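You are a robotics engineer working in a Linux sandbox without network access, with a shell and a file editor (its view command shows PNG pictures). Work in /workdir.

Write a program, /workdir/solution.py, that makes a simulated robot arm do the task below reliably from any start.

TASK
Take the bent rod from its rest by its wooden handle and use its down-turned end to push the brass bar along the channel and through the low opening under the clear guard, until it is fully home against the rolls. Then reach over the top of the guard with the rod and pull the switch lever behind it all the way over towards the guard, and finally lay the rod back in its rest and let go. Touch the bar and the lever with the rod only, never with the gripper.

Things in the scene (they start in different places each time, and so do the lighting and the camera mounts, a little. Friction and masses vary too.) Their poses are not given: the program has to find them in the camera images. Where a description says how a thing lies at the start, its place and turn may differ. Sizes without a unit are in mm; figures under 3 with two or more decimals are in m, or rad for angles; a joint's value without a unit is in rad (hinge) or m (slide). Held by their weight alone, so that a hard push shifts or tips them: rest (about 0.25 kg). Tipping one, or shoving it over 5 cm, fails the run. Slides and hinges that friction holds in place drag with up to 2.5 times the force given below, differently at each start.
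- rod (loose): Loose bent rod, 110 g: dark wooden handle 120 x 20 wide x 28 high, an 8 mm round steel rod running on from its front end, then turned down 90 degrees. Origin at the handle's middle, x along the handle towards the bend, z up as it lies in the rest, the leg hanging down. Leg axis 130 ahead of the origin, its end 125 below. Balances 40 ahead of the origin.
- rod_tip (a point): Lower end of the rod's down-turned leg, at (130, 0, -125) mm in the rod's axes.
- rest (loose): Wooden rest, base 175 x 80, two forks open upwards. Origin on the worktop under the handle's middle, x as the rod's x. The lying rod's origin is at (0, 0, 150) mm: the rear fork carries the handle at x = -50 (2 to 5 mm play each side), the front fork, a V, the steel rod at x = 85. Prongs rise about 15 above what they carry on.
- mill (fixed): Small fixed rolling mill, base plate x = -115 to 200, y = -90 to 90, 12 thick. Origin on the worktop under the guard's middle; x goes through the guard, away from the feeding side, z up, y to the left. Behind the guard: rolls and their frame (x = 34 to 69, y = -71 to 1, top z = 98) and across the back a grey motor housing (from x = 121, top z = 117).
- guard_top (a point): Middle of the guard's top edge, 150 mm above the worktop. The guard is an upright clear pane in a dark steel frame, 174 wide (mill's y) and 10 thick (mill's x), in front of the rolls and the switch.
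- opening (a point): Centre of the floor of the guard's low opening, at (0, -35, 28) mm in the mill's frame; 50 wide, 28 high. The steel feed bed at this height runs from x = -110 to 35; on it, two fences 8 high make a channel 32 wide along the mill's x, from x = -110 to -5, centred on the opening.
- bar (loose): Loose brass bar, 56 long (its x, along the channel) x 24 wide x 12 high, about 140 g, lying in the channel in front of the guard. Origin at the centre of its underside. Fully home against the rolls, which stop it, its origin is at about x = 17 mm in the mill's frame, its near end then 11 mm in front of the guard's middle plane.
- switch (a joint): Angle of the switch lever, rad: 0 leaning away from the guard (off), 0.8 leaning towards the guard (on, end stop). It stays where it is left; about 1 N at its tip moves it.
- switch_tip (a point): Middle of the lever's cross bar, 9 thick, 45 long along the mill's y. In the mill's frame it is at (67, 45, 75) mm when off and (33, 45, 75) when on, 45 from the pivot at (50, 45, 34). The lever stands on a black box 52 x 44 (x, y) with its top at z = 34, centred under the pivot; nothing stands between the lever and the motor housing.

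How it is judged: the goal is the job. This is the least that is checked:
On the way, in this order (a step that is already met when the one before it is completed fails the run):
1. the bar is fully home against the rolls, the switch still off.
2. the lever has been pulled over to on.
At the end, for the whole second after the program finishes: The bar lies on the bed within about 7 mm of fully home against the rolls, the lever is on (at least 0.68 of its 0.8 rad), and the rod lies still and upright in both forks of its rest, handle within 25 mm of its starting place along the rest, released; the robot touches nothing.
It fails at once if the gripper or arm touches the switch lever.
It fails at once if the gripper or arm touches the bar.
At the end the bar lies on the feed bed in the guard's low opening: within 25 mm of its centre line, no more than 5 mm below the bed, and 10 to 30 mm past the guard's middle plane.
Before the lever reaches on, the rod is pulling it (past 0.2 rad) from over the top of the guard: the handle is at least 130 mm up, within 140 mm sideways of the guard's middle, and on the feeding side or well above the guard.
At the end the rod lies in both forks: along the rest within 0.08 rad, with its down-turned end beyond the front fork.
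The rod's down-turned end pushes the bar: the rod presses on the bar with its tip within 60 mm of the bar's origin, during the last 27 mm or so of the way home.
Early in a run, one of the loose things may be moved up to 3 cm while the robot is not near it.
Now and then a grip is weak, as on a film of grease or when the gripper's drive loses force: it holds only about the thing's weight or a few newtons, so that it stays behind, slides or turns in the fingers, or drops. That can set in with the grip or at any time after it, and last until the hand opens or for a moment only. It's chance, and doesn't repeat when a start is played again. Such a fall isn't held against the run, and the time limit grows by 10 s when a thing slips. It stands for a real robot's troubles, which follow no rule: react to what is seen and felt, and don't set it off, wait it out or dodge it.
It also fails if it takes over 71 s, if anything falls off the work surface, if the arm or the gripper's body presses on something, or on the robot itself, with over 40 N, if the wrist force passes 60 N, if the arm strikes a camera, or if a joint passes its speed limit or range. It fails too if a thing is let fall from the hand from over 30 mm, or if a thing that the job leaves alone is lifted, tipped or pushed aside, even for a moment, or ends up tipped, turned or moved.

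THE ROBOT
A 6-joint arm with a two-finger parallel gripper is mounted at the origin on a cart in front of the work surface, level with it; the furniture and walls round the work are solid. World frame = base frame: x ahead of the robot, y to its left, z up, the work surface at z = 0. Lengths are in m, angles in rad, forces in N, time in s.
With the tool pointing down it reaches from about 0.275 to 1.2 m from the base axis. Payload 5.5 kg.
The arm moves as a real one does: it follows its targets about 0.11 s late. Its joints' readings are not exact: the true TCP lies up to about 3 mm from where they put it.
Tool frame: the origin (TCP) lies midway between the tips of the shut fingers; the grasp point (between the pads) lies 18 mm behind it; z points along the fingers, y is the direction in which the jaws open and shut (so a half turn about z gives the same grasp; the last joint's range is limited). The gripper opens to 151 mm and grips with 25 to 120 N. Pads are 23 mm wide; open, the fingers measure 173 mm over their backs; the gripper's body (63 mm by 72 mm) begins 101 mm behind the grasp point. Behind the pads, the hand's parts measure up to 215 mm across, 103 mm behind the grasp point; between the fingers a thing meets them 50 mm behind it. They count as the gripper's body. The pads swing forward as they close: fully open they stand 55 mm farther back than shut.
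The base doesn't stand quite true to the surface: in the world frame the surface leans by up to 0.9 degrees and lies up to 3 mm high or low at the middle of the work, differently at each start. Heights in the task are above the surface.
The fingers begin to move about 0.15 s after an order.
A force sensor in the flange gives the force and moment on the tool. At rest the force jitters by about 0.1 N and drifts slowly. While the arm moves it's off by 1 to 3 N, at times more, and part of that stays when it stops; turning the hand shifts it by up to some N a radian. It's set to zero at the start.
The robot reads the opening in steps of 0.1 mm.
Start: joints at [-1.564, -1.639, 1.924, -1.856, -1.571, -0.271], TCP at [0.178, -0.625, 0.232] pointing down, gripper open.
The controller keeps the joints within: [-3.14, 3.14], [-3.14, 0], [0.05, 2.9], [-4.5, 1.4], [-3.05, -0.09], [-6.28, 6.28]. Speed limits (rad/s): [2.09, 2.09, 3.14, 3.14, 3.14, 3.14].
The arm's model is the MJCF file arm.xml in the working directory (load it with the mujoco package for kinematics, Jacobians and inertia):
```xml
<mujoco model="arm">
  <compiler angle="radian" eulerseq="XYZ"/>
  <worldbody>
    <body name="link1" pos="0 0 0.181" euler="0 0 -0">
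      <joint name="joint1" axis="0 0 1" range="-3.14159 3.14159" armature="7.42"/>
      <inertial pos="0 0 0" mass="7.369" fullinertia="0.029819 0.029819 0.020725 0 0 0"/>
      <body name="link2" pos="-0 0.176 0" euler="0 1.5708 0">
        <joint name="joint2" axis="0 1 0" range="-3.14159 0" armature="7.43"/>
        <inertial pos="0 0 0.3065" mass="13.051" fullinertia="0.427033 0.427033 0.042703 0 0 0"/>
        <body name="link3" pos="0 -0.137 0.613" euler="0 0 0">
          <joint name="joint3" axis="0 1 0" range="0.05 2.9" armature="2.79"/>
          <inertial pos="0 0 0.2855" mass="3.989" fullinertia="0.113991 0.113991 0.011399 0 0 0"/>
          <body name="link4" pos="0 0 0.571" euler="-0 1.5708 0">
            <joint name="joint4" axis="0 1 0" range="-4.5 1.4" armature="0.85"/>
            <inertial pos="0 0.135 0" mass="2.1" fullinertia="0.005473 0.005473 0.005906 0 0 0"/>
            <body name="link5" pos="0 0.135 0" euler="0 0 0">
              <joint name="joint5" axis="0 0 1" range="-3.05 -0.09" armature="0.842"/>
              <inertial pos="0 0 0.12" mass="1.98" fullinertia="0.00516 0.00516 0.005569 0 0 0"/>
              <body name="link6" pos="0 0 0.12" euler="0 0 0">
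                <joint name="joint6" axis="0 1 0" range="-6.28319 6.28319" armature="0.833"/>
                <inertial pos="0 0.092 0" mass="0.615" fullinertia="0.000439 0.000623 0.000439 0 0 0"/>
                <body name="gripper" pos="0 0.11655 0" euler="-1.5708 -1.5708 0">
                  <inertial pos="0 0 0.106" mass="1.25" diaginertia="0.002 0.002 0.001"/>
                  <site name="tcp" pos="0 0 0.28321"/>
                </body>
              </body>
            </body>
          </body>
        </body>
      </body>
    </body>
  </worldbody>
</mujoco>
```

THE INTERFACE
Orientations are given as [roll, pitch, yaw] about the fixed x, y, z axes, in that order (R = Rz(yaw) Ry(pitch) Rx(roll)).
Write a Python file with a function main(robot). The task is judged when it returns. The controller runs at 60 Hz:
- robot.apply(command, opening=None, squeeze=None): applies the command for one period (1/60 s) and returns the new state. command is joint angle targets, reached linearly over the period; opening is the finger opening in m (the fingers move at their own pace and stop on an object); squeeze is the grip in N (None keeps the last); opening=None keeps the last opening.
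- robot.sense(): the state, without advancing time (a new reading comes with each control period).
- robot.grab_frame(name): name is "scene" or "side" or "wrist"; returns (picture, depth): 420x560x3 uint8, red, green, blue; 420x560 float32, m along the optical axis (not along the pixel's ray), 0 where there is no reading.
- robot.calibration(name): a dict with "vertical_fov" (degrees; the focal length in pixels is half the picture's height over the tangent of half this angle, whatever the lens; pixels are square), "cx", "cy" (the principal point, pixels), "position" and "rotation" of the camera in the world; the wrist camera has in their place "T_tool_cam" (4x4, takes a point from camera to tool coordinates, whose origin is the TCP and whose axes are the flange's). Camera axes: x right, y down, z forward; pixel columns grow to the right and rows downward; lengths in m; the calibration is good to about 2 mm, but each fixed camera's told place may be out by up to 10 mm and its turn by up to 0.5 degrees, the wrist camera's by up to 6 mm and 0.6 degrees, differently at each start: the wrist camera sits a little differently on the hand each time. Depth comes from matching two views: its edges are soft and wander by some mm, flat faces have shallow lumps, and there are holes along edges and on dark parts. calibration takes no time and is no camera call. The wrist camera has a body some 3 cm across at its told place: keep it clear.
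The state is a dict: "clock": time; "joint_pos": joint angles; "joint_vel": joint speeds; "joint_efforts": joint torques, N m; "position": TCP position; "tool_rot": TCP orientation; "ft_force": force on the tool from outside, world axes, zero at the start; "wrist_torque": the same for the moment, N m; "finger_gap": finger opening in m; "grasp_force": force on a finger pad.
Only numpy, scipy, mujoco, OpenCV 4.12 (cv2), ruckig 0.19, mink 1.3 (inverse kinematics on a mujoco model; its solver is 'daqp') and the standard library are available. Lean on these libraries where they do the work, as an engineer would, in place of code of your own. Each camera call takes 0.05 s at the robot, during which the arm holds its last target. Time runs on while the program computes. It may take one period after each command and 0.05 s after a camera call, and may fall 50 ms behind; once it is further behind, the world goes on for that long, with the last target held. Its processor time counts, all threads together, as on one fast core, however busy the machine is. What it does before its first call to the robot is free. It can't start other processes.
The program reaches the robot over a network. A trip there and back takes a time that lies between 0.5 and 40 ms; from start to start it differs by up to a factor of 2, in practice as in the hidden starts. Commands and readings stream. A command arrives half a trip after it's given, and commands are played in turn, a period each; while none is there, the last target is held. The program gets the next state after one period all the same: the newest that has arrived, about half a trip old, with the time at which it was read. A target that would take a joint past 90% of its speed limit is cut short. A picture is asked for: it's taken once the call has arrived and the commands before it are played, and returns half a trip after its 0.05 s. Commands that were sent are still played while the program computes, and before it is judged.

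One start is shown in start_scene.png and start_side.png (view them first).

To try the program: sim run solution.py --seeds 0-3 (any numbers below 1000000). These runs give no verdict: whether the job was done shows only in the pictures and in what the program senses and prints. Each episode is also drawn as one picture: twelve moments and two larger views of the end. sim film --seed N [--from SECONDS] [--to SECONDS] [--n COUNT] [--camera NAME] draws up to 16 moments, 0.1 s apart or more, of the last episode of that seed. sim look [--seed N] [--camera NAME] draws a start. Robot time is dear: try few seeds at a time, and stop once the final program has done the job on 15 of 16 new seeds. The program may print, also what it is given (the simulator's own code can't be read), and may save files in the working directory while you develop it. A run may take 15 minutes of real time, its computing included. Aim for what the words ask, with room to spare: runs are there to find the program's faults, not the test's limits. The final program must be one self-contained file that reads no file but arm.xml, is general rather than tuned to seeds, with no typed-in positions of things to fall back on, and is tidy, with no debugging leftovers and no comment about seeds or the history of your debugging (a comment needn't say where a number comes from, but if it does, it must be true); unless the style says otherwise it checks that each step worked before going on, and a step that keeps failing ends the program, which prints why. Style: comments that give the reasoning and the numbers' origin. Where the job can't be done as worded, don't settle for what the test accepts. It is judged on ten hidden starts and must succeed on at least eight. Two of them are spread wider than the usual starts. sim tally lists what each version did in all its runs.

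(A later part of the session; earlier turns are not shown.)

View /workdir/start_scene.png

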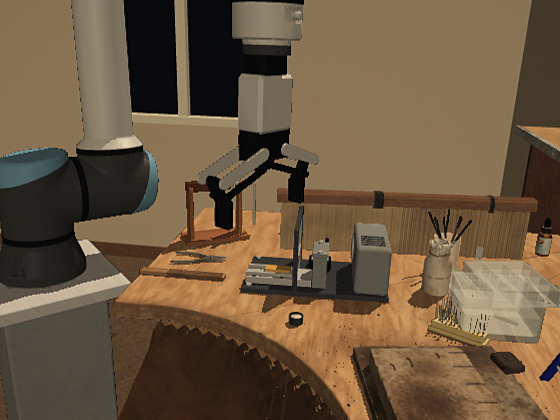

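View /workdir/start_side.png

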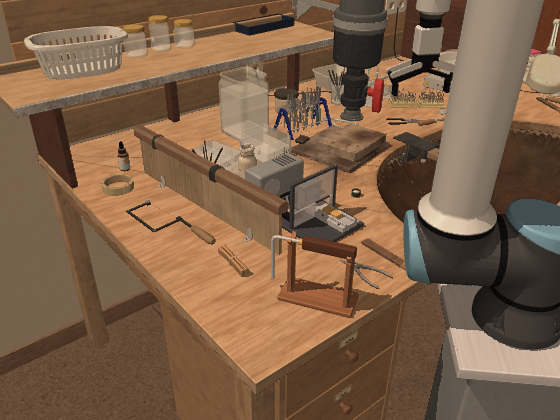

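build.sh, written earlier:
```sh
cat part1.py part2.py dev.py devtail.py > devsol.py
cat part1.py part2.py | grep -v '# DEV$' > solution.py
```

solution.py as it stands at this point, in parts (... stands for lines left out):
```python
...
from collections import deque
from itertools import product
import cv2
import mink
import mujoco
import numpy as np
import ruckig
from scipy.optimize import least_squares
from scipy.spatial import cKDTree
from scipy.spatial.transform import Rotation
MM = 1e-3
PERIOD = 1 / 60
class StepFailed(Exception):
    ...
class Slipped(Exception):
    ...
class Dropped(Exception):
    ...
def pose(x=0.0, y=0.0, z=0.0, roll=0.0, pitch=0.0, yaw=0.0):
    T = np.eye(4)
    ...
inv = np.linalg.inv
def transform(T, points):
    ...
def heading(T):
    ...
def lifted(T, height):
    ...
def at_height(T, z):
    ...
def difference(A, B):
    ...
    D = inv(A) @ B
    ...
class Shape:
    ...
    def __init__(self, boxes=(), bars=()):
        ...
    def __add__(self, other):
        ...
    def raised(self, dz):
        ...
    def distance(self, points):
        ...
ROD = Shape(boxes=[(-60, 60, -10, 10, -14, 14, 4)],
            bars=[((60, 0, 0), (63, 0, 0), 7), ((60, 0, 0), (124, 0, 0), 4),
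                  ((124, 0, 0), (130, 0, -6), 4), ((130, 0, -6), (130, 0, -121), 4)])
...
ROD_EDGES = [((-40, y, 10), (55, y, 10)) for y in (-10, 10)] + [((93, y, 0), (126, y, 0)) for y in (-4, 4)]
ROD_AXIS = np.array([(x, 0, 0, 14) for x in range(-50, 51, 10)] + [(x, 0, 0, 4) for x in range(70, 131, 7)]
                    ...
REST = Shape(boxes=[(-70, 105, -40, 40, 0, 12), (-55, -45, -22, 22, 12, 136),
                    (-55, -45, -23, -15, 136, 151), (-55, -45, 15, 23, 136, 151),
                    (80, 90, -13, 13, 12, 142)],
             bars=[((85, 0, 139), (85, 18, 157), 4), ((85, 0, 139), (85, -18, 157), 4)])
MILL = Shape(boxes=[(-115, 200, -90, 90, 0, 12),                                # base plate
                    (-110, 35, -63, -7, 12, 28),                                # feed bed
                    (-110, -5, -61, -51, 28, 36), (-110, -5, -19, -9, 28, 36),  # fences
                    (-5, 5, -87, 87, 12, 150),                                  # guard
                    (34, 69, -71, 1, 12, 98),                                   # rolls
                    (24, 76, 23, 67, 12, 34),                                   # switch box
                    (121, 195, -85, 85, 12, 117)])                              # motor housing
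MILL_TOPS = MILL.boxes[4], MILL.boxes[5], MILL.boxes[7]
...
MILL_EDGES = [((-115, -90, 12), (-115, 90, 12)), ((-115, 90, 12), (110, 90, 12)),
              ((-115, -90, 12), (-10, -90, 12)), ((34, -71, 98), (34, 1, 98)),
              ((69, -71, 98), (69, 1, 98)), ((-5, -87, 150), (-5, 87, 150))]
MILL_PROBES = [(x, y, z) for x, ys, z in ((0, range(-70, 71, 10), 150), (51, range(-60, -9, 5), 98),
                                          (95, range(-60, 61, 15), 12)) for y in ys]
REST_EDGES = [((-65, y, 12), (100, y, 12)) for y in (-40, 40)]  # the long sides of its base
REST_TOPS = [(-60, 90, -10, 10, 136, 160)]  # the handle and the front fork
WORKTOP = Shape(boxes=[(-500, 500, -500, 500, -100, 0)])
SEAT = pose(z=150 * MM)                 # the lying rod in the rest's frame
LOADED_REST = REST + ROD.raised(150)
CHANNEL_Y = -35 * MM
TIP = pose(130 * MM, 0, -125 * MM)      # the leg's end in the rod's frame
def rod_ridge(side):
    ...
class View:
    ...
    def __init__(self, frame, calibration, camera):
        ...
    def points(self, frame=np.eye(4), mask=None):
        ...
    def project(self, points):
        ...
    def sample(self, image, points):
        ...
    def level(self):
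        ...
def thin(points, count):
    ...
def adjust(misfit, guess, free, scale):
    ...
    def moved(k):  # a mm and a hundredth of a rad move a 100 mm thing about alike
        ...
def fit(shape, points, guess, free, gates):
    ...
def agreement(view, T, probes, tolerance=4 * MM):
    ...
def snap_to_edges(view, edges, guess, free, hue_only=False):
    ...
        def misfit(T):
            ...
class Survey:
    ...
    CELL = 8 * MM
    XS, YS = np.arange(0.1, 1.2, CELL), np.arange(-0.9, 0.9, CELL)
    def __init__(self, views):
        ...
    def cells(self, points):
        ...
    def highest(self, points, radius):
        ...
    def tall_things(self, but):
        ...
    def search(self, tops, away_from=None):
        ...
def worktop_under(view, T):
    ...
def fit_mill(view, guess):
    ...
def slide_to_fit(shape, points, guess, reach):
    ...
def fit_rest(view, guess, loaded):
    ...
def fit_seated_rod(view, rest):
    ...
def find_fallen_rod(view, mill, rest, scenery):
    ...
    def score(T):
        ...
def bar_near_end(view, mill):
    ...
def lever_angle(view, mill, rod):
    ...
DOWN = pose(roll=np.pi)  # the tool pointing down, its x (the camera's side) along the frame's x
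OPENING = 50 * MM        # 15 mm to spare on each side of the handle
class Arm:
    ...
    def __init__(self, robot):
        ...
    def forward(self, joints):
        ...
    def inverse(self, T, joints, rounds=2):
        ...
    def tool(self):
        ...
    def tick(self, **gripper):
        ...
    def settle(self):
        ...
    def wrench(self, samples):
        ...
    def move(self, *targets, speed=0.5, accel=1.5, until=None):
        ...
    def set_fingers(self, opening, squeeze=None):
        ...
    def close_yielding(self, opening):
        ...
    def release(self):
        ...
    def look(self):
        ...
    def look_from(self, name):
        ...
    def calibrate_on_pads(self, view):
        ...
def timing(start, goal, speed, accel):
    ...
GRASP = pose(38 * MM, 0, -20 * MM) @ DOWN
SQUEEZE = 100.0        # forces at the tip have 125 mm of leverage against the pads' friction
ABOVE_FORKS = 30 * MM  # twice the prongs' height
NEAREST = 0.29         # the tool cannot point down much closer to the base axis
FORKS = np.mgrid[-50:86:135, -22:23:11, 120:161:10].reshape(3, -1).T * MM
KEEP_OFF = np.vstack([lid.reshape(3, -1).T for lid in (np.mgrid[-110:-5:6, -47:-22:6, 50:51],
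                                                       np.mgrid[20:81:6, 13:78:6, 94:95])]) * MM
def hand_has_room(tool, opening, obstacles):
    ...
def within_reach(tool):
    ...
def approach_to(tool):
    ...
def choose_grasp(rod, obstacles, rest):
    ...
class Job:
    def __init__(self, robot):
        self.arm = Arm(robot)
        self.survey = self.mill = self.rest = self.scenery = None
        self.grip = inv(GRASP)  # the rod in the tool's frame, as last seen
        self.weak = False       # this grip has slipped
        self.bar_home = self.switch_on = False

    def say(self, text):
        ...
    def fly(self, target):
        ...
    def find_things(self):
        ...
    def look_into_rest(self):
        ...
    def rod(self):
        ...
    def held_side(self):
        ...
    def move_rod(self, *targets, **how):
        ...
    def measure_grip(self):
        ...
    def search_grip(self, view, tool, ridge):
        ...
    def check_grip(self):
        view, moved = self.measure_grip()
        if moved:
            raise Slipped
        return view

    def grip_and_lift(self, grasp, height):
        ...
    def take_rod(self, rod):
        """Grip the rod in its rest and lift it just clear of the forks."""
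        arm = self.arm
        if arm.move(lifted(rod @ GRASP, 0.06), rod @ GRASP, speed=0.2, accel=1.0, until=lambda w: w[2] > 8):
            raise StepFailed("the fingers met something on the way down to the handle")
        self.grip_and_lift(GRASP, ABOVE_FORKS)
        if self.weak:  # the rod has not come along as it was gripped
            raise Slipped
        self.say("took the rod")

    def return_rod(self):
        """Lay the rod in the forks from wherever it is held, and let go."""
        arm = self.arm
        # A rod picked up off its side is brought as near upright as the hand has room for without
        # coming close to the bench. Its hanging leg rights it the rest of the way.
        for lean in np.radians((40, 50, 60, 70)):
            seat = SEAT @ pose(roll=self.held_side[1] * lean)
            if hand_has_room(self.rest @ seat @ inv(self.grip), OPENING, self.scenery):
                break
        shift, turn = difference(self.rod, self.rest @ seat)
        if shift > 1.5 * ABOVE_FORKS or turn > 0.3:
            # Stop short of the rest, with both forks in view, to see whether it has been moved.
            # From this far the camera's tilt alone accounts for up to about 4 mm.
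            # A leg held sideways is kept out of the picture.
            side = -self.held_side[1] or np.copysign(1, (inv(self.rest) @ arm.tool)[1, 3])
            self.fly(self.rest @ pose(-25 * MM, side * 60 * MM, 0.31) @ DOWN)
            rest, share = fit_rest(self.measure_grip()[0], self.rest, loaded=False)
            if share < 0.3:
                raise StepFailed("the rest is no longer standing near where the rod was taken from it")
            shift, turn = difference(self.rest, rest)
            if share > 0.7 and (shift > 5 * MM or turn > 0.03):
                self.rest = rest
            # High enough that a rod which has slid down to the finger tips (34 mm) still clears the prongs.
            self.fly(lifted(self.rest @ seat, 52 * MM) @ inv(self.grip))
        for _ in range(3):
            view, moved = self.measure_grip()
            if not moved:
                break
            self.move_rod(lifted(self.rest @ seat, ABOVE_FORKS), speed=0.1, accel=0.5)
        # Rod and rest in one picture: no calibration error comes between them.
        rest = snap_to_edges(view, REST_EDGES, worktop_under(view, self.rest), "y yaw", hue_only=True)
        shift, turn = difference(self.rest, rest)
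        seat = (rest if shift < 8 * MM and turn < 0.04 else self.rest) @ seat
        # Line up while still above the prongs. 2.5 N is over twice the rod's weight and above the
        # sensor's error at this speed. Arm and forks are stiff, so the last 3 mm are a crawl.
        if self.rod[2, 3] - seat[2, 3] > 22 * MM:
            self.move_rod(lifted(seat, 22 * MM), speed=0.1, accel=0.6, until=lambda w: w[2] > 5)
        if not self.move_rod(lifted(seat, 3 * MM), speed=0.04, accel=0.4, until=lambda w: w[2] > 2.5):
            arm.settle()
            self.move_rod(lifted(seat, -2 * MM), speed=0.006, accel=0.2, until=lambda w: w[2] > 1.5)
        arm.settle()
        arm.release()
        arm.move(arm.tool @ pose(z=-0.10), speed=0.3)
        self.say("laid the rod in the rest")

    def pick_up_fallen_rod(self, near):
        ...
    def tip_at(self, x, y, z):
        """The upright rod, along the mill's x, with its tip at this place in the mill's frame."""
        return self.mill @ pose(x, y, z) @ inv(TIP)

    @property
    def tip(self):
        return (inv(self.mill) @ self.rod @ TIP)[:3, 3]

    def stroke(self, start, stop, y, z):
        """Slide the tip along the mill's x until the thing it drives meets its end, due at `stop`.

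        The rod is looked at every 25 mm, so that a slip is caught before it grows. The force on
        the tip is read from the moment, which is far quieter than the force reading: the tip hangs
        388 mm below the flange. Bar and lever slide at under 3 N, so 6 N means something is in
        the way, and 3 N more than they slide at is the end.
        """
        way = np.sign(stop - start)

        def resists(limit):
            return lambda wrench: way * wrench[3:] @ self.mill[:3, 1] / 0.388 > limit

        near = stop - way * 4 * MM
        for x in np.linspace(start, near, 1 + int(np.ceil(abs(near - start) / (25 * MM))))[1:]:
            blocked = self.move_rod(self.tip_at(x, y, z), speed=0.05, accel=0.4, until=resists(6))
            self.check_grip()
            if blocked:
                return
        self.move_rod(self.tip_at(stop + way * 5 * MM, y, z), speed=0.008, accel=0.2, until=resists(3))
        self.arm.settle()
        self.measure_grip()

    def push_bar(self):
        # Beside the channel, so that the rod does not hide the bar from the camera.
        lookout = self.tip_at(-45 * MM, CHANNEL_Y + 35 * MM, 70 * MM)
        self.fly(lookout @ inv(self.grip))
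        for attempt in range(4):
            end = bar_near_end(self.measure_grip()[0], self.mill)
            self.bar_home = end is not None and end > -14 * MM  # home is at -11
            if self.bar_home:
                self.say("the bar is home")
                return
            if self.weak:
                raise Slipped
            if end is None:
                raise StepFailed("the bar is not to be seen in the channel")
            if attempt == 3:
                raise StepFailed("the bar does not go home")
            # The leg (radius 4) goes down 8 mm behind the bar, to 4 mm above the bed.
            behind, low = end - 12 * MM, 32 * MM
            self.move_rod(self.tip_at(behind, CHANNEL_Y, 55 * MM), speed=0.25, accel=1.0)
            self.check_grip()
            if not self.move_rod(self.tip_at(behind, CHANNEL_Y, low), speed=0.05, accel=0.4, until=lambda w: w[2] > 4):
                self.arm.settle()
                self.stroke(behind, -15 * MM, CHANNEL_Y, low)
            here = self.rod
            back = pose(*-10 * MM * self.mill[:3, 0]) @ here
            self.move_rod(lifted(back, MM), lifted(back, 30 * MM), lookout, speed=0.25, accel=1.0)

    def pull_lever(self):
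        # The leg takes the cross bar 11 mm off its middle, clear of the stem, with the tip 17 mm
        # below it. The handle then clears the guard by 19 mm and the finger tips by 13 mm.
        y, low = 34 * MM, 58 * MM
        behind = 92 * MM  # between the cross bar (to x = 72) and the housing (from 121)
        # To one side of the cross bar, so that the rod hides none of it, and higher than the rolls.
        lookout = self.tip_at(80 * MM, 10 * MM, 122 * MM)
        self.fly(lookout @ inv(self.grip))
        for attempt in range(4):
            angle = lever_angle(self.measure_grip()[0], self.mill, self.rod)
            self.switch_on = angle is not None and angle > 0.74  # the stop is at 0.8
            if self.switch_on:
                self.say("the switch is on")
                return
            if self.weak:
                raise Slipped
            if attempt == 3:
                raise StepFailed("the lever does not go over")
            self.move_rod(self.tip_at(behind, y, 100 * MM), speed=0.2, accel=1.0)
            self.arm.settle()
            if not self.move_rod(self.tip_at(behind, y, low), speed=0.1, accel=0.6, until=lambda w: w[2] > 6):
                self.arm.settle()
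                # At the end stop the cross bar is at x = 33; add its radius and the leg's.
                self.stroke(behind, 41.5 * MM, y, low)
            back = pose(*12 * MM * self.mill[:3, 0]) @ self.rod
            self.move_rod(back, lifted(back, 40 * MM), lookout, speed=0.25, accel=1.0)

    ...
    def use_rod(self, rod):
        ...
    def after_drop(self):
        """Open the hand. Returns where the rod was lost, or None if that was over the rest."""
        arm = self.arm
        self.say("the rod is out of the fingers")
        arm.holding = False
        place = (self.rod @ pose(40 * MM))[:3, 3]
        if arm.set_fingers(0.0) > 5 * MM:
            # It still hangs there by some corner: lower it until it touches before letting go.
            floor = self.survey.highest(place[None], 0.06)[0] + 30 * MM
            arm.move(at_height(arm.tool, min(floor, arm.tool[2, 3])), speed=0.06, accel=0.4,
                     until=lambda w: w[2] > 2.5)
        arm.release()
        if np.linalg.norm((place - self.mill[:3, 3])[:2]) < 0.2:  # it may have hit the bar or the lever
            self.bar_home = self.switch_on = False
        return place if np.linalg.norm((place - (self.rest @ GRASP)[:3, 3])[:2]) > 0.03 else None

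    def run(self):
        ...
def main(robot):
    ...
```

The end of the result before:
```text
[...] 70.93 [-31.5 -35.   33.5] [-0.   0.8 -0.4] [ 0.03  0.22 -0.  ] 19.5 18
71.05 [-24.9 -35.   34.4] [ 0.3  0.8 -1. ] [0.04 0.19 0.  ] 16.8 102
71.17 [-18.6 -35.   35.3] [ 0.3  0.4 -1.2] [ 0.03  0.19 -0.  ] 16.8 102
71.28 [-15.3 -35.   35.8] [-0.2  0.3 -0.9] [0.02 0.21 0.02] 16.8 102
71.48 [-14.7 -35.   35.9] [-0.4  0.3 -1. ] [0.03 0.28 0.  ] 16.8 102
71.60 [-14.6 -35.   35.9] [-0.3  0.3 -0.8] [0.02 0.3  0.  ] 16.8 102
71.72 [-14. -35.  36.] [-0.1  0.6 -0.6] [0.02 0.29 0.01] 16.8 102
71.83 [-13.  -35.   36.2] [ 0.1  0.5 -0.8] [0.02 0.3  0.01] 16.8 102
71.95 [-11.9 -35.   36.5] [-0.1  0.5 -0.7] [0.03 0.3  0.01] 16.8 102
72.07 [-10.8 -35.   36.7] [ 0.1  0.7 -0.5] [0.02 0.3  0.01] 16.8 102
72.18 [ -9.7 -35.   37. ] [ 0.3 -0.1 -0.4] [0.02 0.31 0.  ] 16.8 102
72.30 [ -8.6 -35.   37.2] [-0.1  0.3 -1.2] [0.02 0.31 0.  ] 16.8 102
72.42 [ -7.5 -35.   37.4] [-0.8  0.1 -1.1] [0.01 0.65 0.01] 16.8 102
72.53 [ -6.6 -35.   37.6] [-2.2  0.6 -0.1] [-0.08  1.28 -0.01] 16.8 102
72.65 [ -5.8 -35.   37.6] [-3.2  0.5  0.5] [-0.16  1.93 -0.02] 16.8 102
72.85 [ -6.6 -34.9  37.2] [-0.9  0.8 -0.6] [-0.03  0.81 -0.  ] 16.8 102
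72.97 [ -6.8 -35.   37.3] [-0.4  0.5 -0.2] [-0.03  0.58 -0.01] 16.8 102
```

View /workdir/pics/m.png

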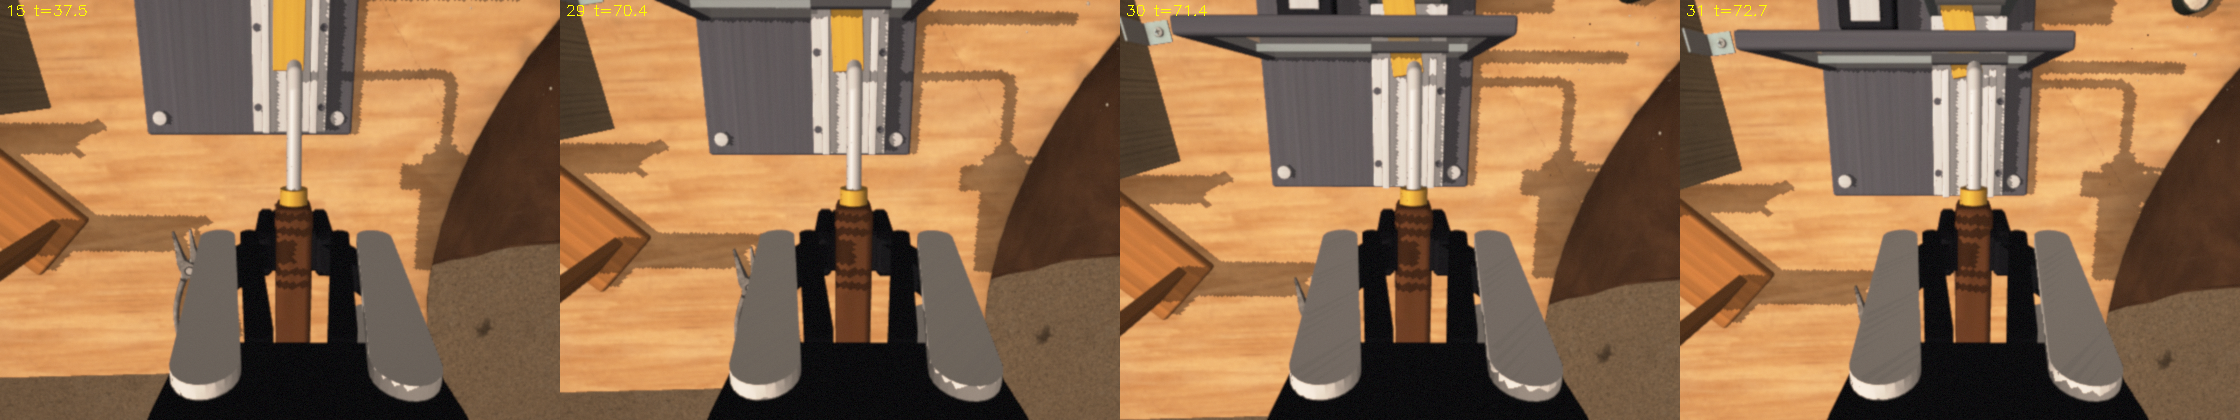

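```bash
cd /workdir; python - <<'E'
exec(open('lg.py').read())
F,L=load('61796')
t=np.array([l['clock'] for l in L]);f=np.array([l['grasp_force'] for l in L]);g=np.array([l['finger_gap'] for l in L])
last=0
for i in range(len(t)):
    if abs(f[i]-last)>6: print('%.2f %.0f %.1f'%(t[i],f[i],g[i]*1e3),end=' | ');last=f[i]
E
```

```text
6.01 29 19.2 | 6.71 104 16.8 | 10.36 51 18.5 | 10.38 0 20.6 | 19.60 7 32.0 | 19.75 14 27.6 | 19.78 24 26.8 | 19.82 30 26.4 | 20.90 81 22.2 | 20.92 109 20.0 | 27.48 89 22.0 | 27.49 60 24.3 | 27.51 26 26.6 | 27.52 0 29.2 | 31.19 30 19.2 | 31.89 104 16.8 | 32.71 57 18.2 | 32.73 50 18.5 | 32.76 41 18.8 | 44.63 0 20.4 | 47.61 29 19.2 | 48.31 104 16.8 | 49.33 79 17.6 | 49.35 62 18.1 | 49.37 51 18.4 | 49.45 45 18.7 | 60.99 1 20.1 | 63.99 29 19.2 | 64.69 104 16.8 | 64.96 51 18.4 | 64.97 31 19.2 | 65.01 22 19.4 | 70.95 104 16.8 |
```

```bash
cd /workdir; python - <<'E'
def rep(a,b,n=1):
    global s
    assert s.count(a)==n,(s.count(a),a)
    s=s.replace(a,b)
s=open('part2.py').read()
rep('''        view, moved = self.measure_grip()
        if moved:
            raise Slipped
        return view
''','''        """A small slip is measured and allowed for. One that has used up the pads' spare length on
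        the handle (10 mm), or tilts the hand much over the guard, calls for a fresh grip."""
        self.measure_grip()
        self.require_usable_grip()

    def require_usable_grip(self):
        shift, turn = difference(GRASP, inv(self.grip))
        if shift > 9 * MM or turn > 0.18:
            raise Slipped
''')
rep('''        for x in np.linspace(start, near, 1 + int(np.ceil(abs(near - start) / (25 * MM))))[1:]:
            blocked = self.move_rod(self.tip_at(x, y, z), speed=0.05, accel=0.4, until=resists(6))
            self.check_grip()
            if blocked:
                return
''','''        for _ in range(6):
            left = way * (near - self.tip[0])
            if left < 2 * MM:
                break
            x = self.tip[0] + way * left / np.ceil(left / (26 * MM))
            blocked = self.move_rod(self.tip_at(x, y, z), speed=0.05, accel=0.4, until=resists(6))
            self.check_grip()
            if blocked:
                return
        else:
            raise Slipped  # the hand moves on but the tip does not
''')
rep("def stroke(self, start, stop, y, z):","def stroke(self, stop, y, z):")
rep("way = np.sign(stop - start)","way = np.sign(stop - self.tip[0])")
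rep("self.stroke(behind, ","self.stroke(",2)
rep('''                return
            if self.weak:
                raise Slipped
''','''                return
            self.require_usable_grip()
            if self.weak and attempt == 2:
                raise Slipped
''',2)
rep('''                if self.weak:
                    raise Slipped
                self.pull_lever()''','''                self.require_usable_grip()
                self.pull_lever()''')
rep("if self.weak:  # the rod has not come along as it was gripped","if self.weak:  # the rod has not come along as it was gripped; here a fresh grip costs little")
a=s.index("            # Stop short of the rest");b=s.index("            # High enough that a rod")
s=s[:a]+'''            if self.rest_in_doubt:
                self.look_for_empty_rest()
'''+s[b:]
rep('''    def return_rod(self):''','''    def look_for_empty_rest(self):
        """Stop short of the rest, with both forks in view, to see whether it has been moved."""
        # A leg held sideways is kept out of the picture.
        side = -self.held_side[1] or np.copysign(1, (inv(self.rest) @ self.arm.tool)[1, 3])
        self.fly(self.rest @ pose(-25 * MM, side * 60 * MM, 0.31) @ DOWN)
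        rest, share = fit_rest(self.measure_grip()[0], self.rest, loaded=False)
        print('   rest again', show(inv(self.rest) @ rest), round(share, 2))  # DEV
        if share < 0.3:
            raise StepFailed("the rest is no longer standing near where the rod was taken from it")
        # From this far, calibration errors alone account for up to about 4 mm.
        shift, turn = difference(self.rest, rest)
        if share > 0.7 and (shift > 5 * MM or turn > 0.03):
            self.rest = rest
        self.rest_in_doubt = False

    def return_rod(self):''')
rep('''        self.weak = False       # this grip has slipped
''','''        self.weak = False       # this grip has slipped
        self.rest_in_doubt = True  # it may have been moved since the rod was taken, or hit by it
''')
rep('''        arm.holding = False
        place = (self.rod''','''        arm.holding, self.rest_in_doubt = False, True
        place = (self.rod''')
open('part2.py','w').write(s)
E
sh build.sh; sed -n '/^# -* the job/,$p' solution.py
```

```text
# ---------------------------------------------------------------- the job

# The tool in the rod's frame. The pads sit at the balance point (x = 40), so the rod's weight
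# does not turn it, and cover the handle's whole height. The camera then looks down on the steel.
GRASP = pose(38 * MM, 0, -20 * MM) @ DOWN
SQUEEZE = 100.0        # forces at the tip have 125 mm of leverage against the pads' friction
ABOVE_FORKS = 30 * MM  # twice the prongs' height
NEAREST = 0.29         # the tool cannot point down much closer to the base axis


# Points on the rest's forks, and on a lid 10 mm over wherever the bar and the lever can be.
FORKS = np.mgrid[-50:86:135, -22:23:11, 120:161:10].reshape(3, -1).T * MM
KEEP_OFF = np.vstack([lid.reshape(3, -1).T for lid in (np.mgrid[-110:-5:6, -47:-22:6, 50:51],
                                                       np.mgrid[20:81:6, 13:78:6, 94:95])]) * MM


def hand_has_room(tool, opening, obstacles):
    """Whether the hand can advance along its axis to this pose and close there.

    The boxes are what its pads, links, body and wrist, and camera sweep, from the task's sizes and
    the wrist camera's view of the fingers. A single point inside is put down to depth noise.
    """
    pads, links = opening / MM / 2 + 13, opening / MM / 2 + 42
    hand = Shape(boxes=[(-12, 12, -pads, pads, -60, 0), (-22, 22, -links, links, -400, -36),
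                        (-45, 45, -50, 50, -400, -115), (45, 105, -25, 25, -400, -195)])
    return np.sum(hand.distance(transform(inv(tool), obstacles)) < 1.5 * MM) < 2


def within_reach(tool):
    """Neither the fingers nor the wrist, 0.4 m behind them, may come too near the base."""
    return min(np.hypot(*T[:2, 3]) for T in (tool, tool @ pose(z=-0.4))) > NEAREST


def approach_to(tool):
    """The pose back along the tool's axis at which the fingers are above everything on the bench."""
    return tool @ pose(z=-max(0.06, (0.21 - tool[2, 3]) / -tool[2, 2]))


def choose_grasp(rod, obstacles, rest):
    """A grasp on a fallen rod's handle that also allows laying it in the rest.

    Returns the tool in the rod's frame and the opening.
    """
    options = []
    for roll, x, pitch, depth, opening in product((0, 90, -90), (38, 20, 0, -18), (0, 15, -15, 30, -30, 45, -45),
                                                  (20, 13, 7, 3, 0, -4), (OPENING, 38 * MM)):
        on_top = pose(x * MM, pitch=np.radians(pitch)) @ pose(z=-depth * MM) @ DOWN
        grasp = pose(roll=np.radians(roll)) @ on_top
        tool = rod @ grasp
        tilt = np.degrees(np.arccos(np.clip(-tool[2, 2], -1, 1)))
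        if tilt < 50:
            # Best is upright, square, deep, wide open and at the balance point.
            cost = tilt + abs(pitch) / 2 + abs(roll) / 9 + (38 - x) / 3 + (20 - depth) ** 2 / 15 + (OPENING - opening) / MM
            options.append((cost, grasp, opening, rest @ SEAT @ on_top))
    for _, grasp, opening, laying in sorted(options, key=lambda option: option[0]):
        tool = rod @ grasp
        if (all(within_reach(T) for T in (tool, approach_to(tool), laying))
                and hand_has_room(laying, OPENING, transform(rest, FORKS))
                and hand_has_room(tool, opening, obstacles)):
            return grasp, opening
    raise StepFailed("the fallen rod lies where the fingers cannot get at its handle")


class Job:
    def __init__(self, robot):
        self.arm = Arm(robot)
        self.survey = self.mill = self.rest = self.scenery = None
        self.grip = inv(GRASP)  # the rod in the tool's frame, as last seen
        self.weak = False       # this grip has slipped
        self.rest_in_doubt = True  # it may have been moved since the rod was taken, or hit by it
        self.bar_home = self.switch_on = False

    def say(self, text):
        print(f"{self.arm.state['clock']:5.1f} s  {text}")

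    def fly(self, target):
        """Take the tool up, across above everything on the way, and down to the target."""
        arm = self.arm
        start = arm.forward(arm.command)
        hang = 0.0
        if arm.holding:
            hang = max(T[2, 3] - transform(T @ self.grip, ROD_AXIS[:, :3])[:, 2].min() for T in (start, target))
        via = (start[:3, 3] + target[:3, 3]) / 2
        # The rod comes to the mill and leaves it by the open feeding side: dropped between the
        # mill and its neighbours it could not be picked up.
        local = transform(inv(self.mill), [start[:3, 3], target[:3, 3]]) if arm.holding else np.ones((2, 3))
        over_mill = (local[:, 0] > -0.1) & (np.abs(local[:, 1]) < 0.1)
        detour = over_mill.sum() == 1 and np.abs(local[:, 1]).max() > 0.1
        if detour:
            via = (self.mill @ pose(-0.13))[:3, 3]
        # Neither the hand nor the rod reaches farther than 0.15 m to the side of the tool.
        way = np.vstack([np.linspace(T[:3, 3], via, 15) for T in (start, target)])
        cruise = self.survey.highest(way, 0.15).max() + 30 * MM + max(hang, 0)
        path = [at_height(start, cruise)] if start[2, 3] < cruise - 5 * MM else []
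        # Turn the long way round where the short one would wind the last joint up.
        turn = (heading(target) - heading(start) + np.pi) % (2 * np.pi) - np.pi
        if abs(arm.command[5] - turn) > 4.2 and abs(turn) > 1:
            turn -= 2 * np.pi * np.sign(turn)
        if detour or abs(turn) > 2.5:
            path.append(pose(*via[:2], cruise, yaw=heading(start) + turn / 2) @ DOWN)
        if target[2, 3] < cruise - 5 * MM:
            path.append(at_height(target, cruise))
        # A rod that slips out flies on at the hand's speed, and the bench's edge is near. A weak
        # grip may hold little more than the rod's weight: keep the added load to 5 %.
        speed, accel = (0.28, 0.5 if self.weak else 1.2) if arm.holding else (0.5, 1.3)
        arm.move(*path, target, speed=speed, accel=accel)

    # ---- finding things

    def find_things(self):
        arm = self.arm
        arm.tick(opening=OPENING)
        self.survey = Survey([arm.look_from("scene"), arm.look_from("side")])
        for guess in self.survey.search(MILL_TOPS):
            # From here the camera has the whole feed bed, the guard and the rolls in view.
            self.fly(guess @ pose(-20 * MM, 0, 0.25) @ DOWN)
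            view = arm.look()
            arm.calibrate_on_pads(view)
            self.mill = fit_mill(view, guess)
            if agreement(view, self.mill, MILL_PROBES) > 0.6:
                break
        else:
            raise StepFailed("the mill was not found")
        for guess in self.survey.search(REST_TOPS, away_from=self.mill[:2, 3]):
            # The height map cannot tell the rod's ends apart. Start with the way round that
            # turns the hand least; the close view decides.
            ways = [guess, guess @ pose(30 * MM, yaw=np.pi)]
            ways.sort(key=lambda T: difference(T @ DOWN, arm.tool)[1])
            self.fly(ways[0] @ pose(35 * MM, 0, 0.28) @ DOWN)
            view = arm.look()
            self.rest, share = max((fit_rest(view, way, loaded=True) for way in ways), key=lambda found: found[1])
            if share > 0.7 and agreement(view, self.rest @ SEAT, rod_ridge((0, 0, 1))) > 0.5:
                break
        else:
            raise StepFailed("the rod in its rest was not found")
        self.scenery = self.survey.tall_things(but=[(MILL, self.mill)] + [(LOADED_REST, way) for way in ways])
        self.say("found the mill and the rest")

    def look_into_rest(self):
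        """The rod's pose if it lies properly in the forks, else None."""
        for _ in range(2):  # a second look if the rest has been moved, or the rod may still be swinging
            before = self.rest
            self.fly(lifted(self.rest @ SEAT @ GRASP, 0.10))
            view = self.arm.look()
            rest, share = fit_rest(view, self.rest, loaded=True)
            if share > 0.6:
                self.rest = rest
            rod = fit_seated_rod(view, self.rest)
            if rod is not None and difference(before, self.rest)[0] < 12 * MM:
                break
            for _ in range(30):
                self.arm.tick()
        return rod

    # ---- holding the rod

    @property
    def rod(self):
        return self.arm.tool @ self.grip

    @property
    def held_side(self):
        """The side of the rod that faces the hand: its top (0, 0, 1) or, after a fall, (0, +-1, 0)."""
        if abs(self.grip[1, 1]) > 0.7:
            return 0, 0, 1
        return 0, -np.sign(self.grip[2, 1]), 0

    def move_rod(self, *targets, **how):
        return self.arm.move(*(T @ inv(self.grip) for T in targets), **how)

    def measure_grip(self):
        """Look at the rod in the fingers. Returns the view and whether the rod has moved in them."""
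        view = self.arm.look()
        tool, ridge = self.arm.tool, rod_ridge(self.held_side)
        p = view.points(tool)
        p = transform(tool, p[(np.abs(p[:, 1]) < 7 * MM) & (np.abs(p[:, 2]) < 0.15)])  # between the pads
        guess = tool @ self.grip
        if agreement(view, guess, ridge) < 0.85:
            guess = self.search_grip(view, tool, ridge * MM)
        rod = fit(ROD, p, guess, "x z pitch" if self.held_side[2] else "x y yaw", (6, 3))
        if agreement(view, rod, ridge) < 0.5:
            raise Dropped
        before, self.grip = self.grip, inv(tool) @ rod
        # A sound grip measures the same to about 1 mm and 0.01 rad.
        shift, turn = difference(inv(before), inv(self.grip))
        moved = shift > 4 * MM or turn > 0.04
        self.weak |= moved
        return view, moved

    def search_grip(self, view, tool, ridge):
        """Between flat pads the rod can only slide and pitch: try all of that on a grid."""
        slides = np.stack(np.meshgrid(np.arange(-48, 49, 6), 0, np.arange(-36, 37, 4)), -1).reshape(-1, 1, 3) * MM
        best = (-1, None)
        for pitch in np.radians(np.arange(-60, 61, 4)):
            turned = pose(z=-18 * MM, pitch=pitch) @ pose(z=18 * MM) @ self.grip  # about the pads' middle
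            seen, expected = view.sample(view.depth, transform(tool, (transform(turned, ridge) + slides).reshape(-1, 3)))
            score = np.clip(1 - np.abs(seen - expected) / (6 * MM), 0, 1).reshape(len(slides), -1).sum(1)
            best = max(best, (score.max(), pose(*slides[score.argmax(), 0]) @ turned), key=lambda found: found[0])
        return tool @ best[1]

    def check_grip(self):
        """A small slip is measured and allowed for. One that has used up the pads' spare length on
        the handle (10 mm), or tilts the hand much over the guard, calls for a fresh grip."""
        self.measure_grip()
        self.require_usable_grip()

    def require_usable_grip(self):
        shift, turn = difference(GRASP, inv(self.grip))
        if shift > 9 * MM or turn > 0.18:
            raise Slipped

    def grip_and_lift(self, grasp, height):
        """Close on the handle, lift, and look how the rod sits.

        The pads move forward as they tighten and would press the rod onto what it lies on, so the
        full squeeze comes only once it is off.
        """
        arm = self.arm
        arm.set_fingers(0.0, 30.0)
        self.grip, self.weak, arm.holding = inv(grasp), False, True
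        arm.move(lifted(arm.forward(arm.command), height), speed=0.15, accel=0.6)
        arm.set_fingers(0.0, SQUEEZE)
        self.measure_grip()

    def take_rod(self, rod):
        """Grip the rod in its rest and lift it just clear of the forks."""
        arm = self.arm
        if arm.move(lifted(rod @ GRASP, 0.06), rod @ GRASP, speed=0.2, accel=1.0, until=lambda w: w[2] > 8):
            raise StepFailed("the fingers met something on the way down to the handle")
        self.grip_and_lift(GRASP, ABOVE_FORKS)
        if self.weak:  # the rod has not come along as it was gripped; here a fresh grip costs little
            raise Slipped
        self.say("took the rod")

    def look_for_empty_rest(self):
        """Stop short of the rest, with both forks in view, to see whether it has been moved."""
        # A leg held sideways is kept out of the picture.
        side = -self.held_side[1] or np.copysign(1, (inv(self.rest) @ self.arm.tool)[1, 3])
        self.fly(self.rest @ pose(-25 * MM, side * 60 * MM, 0.31) @ DOWN)
        rest, share = fit_rest(self.measure_grip()[0], self.rest, loaded=False)
        if share < 0.3:
            raise StepFailed("the rest is no longer standing near where the rod was taken from it")
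        # From this far, calibration errors alone account for up to about 4 mm.
        shift, turn = difference(self.rest, rest)
        if share > 0.7 and (shift > 5 * MM or turn > 0.03):
            self.rest = rest
        self.rest_in_doubt = False

    def return_rod(self):
        """Lay the rod in the forks from wherever it is held, and let go."""
        arm = self.arm
        # A rod picked up off its side is brought as near upright as the hand has room for without
        # coming close to the bench. Its hanging leg rights it the rest of the way.
        for lean in np.radians((40, 50, 60, 70)):
            seat = SEAT @ pose(roll=self.held_side[1] * lean)
            if hand_has_room(self.rest @ seat @ inv(self.grip), OPENING, self.scenery):
                break
        shift, turn = difference(self.rod, self.rest @ seat)
        if shift > 1.5 * ABOVE_FORKS or turn > 0.3:
            if self.rest_in_doubt:
                self.look_for_empty_rest()
            # High enough that a rod which has slid down to the finger tips (34 mm) still clears the prongs.
            self.fly(lifted(self.rest @ seat, 52 * MM) @ inv(self.grip))
        for _ in range(3):
            view, moved = self.measure_grip()
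            if not moved:
                break
            self.move_rod(lifted(self.rest @ seat, ABOVE_FORKS), speed=0.1, accel=0.5)
        # Rod and rest in one picture: no calibration error comes between them.
        rest = snap_to_edges(view, REST_EDGES, worktop_under(view, self.rest), "y yaw", hue_only=True)
        shift, turn = difference(self.rest, rest)
        seat = (rest if shift < 8 * MM and turn < 0.04 else self.rest) @ seat
        # Line up while still above the prongs. 2.5 N is over twice the rod's weight and above the
        # sensor's error at this speed. Arm and forks are stiff, so the last 3 mm are a crawl.
        if self.rod[2, 3] - seat[2, 3] > 22 * MM:
            self.move_rod(lifted(seat, 22 * MM), speed=0.1, accel=0.6, until=lambda w: w[2] > 5)
        if not self.move_rod(lifted(seat, 3 * MM), speed=0.04, accel=0.4, until=lambda w: w[2] > 2.5):
            arm.settle()
            self.move_rod(lifted(seat, -2 * MM), speed=0.006, accel=0.2, until=lambda w: w[2] > 1.5)
        arm.settle()
        arm.release()
        arm.move(arm.tool @ pose(z=-0.10), speed=0.3)
        self.say("laid the rod in the rest")

    def pick_up_fallen_rod(self, near):
        """Find the rod round the given place, and grip it by its handle however it lies."""
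        arm = self.arm
        yaw = heading(arm.tool)
        for ahead, left in ((-0.06, 0), (0.1, 0), (-0.2, 0), (-0.06, 0.25), (-0.06, -0.25)):
            place = (pose(*near[:2], yaw=yaw) @ pose(ahead, left))[:2, 3]
            place *= max(1, (NEAREST + 0.04) / np.linalg.norm(place))
            self.fly(pose(*place, 0.33, yaw=yaw) @ DOWN)
            far = arm.look()
            rod = find_fallen_rod(far, self.mill, self.rest, self.scenery)
            if rod is not None:
                break
        else:
            raise StepFailed("the dropped rod is not to be found")
        # A closer look, with the hand already turned along the rod.
        place = (rod @ GRASP)[:2, 3]
        place *= max(1, NEAREST / np.linalg.norm(place))
        self.fly(pose(*place, 0.23, yaw=heading(rod)) @ DOWN)
        close = arm.look()
        sightings = [(far, rod, 0.09), (close, find_fallen_rod(close, self.mill, self.rest, self.scenery), 0.0)]
        if sightings[1][1] is None:
            sightings = [(far, rod, 0.0)]
        # The fingers hide part of each view, so both count (the far one only away from the
        # handle, where millimetres do not matter), as does what is known to stand around.
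        obstacles = [self.scenery, transform(self.rest, FORKS), transform(self.mill, KEEP_OFF)]
        for view, rod, beyond in sightings:
            p = view.points(rod)
            p = p[(ROD.distance(p) > 5 * MM) & (transform(rod, p)[:, 2] < 0.215)]
            away = np.linalg.norm(p, axis=1)
            obstacles += [transform(rod, thin(p[(away > low) & (away < high)], 2500))
                          for low, high in ((beyond, 0.09), (0.09, 0.3))]
        grasp, opening = choose_grasp(rod, np.vstack(obstacles), self.rest)
        arm.tick(opening=opening)
        arm.move(approach_to(rod @ grasp), rod @ grasp @ pose(z=-15 * MM), speed=0.25, accel=1.0)
        arm.settle()
        # The camera's height on the hand is only known to 6 mm, so the last part is by touch.
        arm.move(rod @ grasp @ pose(z=4 * MM), speed=0.015, accel=0.3, until=lambda w: w[2] > 3)
        arm.close_yielding(opening)
        self.grip_and_lift(grasp, 40 * MM)
        self.weak = False  # the rod has only just settled between the pads
        self.say("picked the rod up")

    # ---- working at the mill

    def tip_at(self, x, y, z):
        """The upright rod, along the mill's x, with its tip at this place in the mill's frame."""
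        return self.mill @ pose(x, y, z) @ inv(TIP)

    @property
    def tip(self):
        return (inv(self.mill) @ self.rod @ TIP)[:3, 3]

    def stroke(self, stop, y, z):
        """Slide the tip along the mill's x until the thing it drives meets its end, due at `stop`.

        The rod is looked at every 25 mm, so that a slip is caught before it grows. The force on
        the tip is read from the moment, which is far quieter than the force reading: the tip hangs
        388 mm below the flange. Bar and lever slide at under 3 N, so 6 N means something is in
        the way, and 3 N more than they slide at is the end.
        """
        way = np.sign(stop - self.tip[0])

        def resists(limit):
            return lambda wrench: way * wrench[3:] @ self.mill[:3, 1] / 0.388 > limit

        near = stop - way * 4 * MM
        for _ in range(6):
            left = way * (near - self.tip[0])
            if left < 2 * MM:
                break
            x = self.tip[0] + way * left / np.ceil(left / (26 * MM))
            blocked = self.move_rod(self.tip_at(x, y, z), speed=0.05, accel=0.4, until=resists(6))
            self.check_grip()
            if blocked:
                return
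        else:
            raise Slipped  # the hand moves on but the tip does not
        self.move_rod(self.tip_at(stop + way * 5 * MM, y, z), speed=0.008, accel=0.2, until=resists(3))
        self.arm.settle()
        self.measure_grip()

    def push_bar(self):
        # Beside the channel, so that the rod does not hide the bar from the camera.
        lookout = self.tip_at(-45 * MM, CHANNEL_Y + 35 * MM, 70 * MM)
        self.fly(lookout @ inv(self.grip))
        for attempt in range(4):
            end = bar_near_end(self.measure_grip()[0], self.mill)
            self.bar_home = end is not None and end > -14 * MM  # home is at -11
            if self.bar_home:
                self.say("the bar is home")
                return
            self.require_usable_grip()
            if self.weak and attempt == 2:
                raise Slipped
            if end is None:
                raise StepFailed("the bar is not to be seen in the channel")
            if attempt == 3:
                raise StepFailed("the bar does not go home")
            # The leg (radius 4) goes down 8 mm behind the bar, to 4 mm above the bed.
            behind, low = end - 12 * MM, 32 * MM
            self.move_rod(self.tip_at(behind, CHANNEL_Y, 55 * MM), speed=0.25, accel=1.0)
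            self.check_grip()
            if not self.move_rod(self.tip_at(behind, CHANNEL_Y, low), speed=0.05, accel=0.4, until=lambda w: w[2] > 4):
                self.arm.settle()
                self.stroke(-15 * MM, CHANNEL_Y, low)
            here = self.rod
            back = pose(*-10 * MM * self.mill[:3, 0]) @ here
            self.move_rod(lifted(back, MM), lifted(back, 30 * MM), lookout, speed=0.25, accel=1.0)

    def pull_lever(self):
        # The leg takes the cross bar 11 mm off its middle, clear of the stem, with the tip 17 mm
        # below it. The handle then clears the guard by 19 mm and the finger tips by 13 mm.
        y, low = 34 * MM, 58 * MM
        behind = 92 * MM  # between the cross bar (to x = 72) and the housing (from 121)
        # To one side of the cross bar, so that the rod hides none of it, and higher than the rolls.
        lookout = self.tip_at(80 * MM, 10 * MM, 122 * MM)
        self.fly(lookout @ inv(self.grip))
        for attempt in range(4):
            angle = lever_angle(self.measure_grip()[0], self.mill, self.rod)
            self.switch_on = angle is not None and angle > 0.74  # the stop is at 0.8
            if self.switch_on:
                self.say("the switch is on")
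                return
            self.require_usable_grip()
            if self.weak and attempt == 2:
                raise Slipped
            if attempt == 3:
                raise StepFailed("the lever does not go over")
            self.move_rod(self.tip_at(behind, y, 100 * MM), speed=0.2, accel=1.0)
            self.arm.settle()
            if not self.move_rod(self.tip_at(behind, y, low), speed=0.1, accel=0.6, until=lambda w: w[2] > 6):
                self.arm.settle()
                # At the end stop the cross bar is at x = 33; add its radius and the leg's.
                self.stroke(41.5 * MM, y, low)
            back = pose(*12 * MM * self.mill[:3, 0]) @ self.rod
            self.move_rod(back, lifted(back, 40 * MM), lookout, speed=0.25, accel=1.0)

    # ---- the whole

    def use_rod(self, rod):
        """Take the rod and do what is left to do at the mill, as far as the grip holds."""
        try:
            self.take_rod(rod)
            if not self.bar_home:
                self.push_bar()
            if not self.switch_on:
                self.require_usable_grip()
                self.pull_lever()
        except Slipped:
            self.say("the rod slipped in the fingers: back to the rest for a fresh grip")

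    def after_drop(self):
        """Open the hand. Returns where the rod was lost, or None if that was over the rest."""
        arm = self.arm
        self.say("the rod is out of the fingers")
        arm.holding, self.rest_in_doubt = False, True
        place = (self.rod @ pose(40 * MM))[:3, 3]
        if arm.set_fingers(0.0) > 5 * MM:
            # It still hangs there by some corner: lower it until it touches before letting go.
            floor = self.survey.highest(place[None], 0.06)[0] + 30 * MM
            arm.move(at_height(arm.tool, min(floor, arm.tool[2, 3])), speed=0.06, accel=0.4,
                     until=lambda w: w[2] > 2.5)
        arm.release()
        if np.linalg.norm((place - self.mill[:3, 3])[:2]) < 0.2:  # it may have hit the bar or the lever
            self.bar_home = self.switch_on = False
        return place if np.linalg.norm((place - (self.rest @ GRASP)[:3, 3])[:2]) > 0.03 else None

    def run(self):
        """Every round starts and ends with the rod out of the hand, so a slip gets a fresh grip."""
        self.find_things()
        fell = None
        for _ in range(7):
            try:
                rod = self.look_into_rest() if fell is None else None
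                if rod is None:
                    self.pick_up_fallen_rod(self.rest[:3, 3] if fell is None else fell)
                else:
                    shift, turn = difference(rod, self.rest @ SEAT)  # the task allows 25 mm, 0.08 rad
                    if self.bar_home and self.switch_on and shift < 12 * MM and turn < 0.055:
                        self.say("done: bar home, switch on, rod in its rest")
                        return
                    self.use_rod(rod)
                fell = None
                self.return_rod()
            except Dropped:
                fell = self.after_drop()
        raise StepFailed("the rod could not be kept in the hand or made to lie in its rest")


def main(robot):
    try:
        Job(robot).run()
    except StepFailed as reason:
        print("Stopped:", reason)
```

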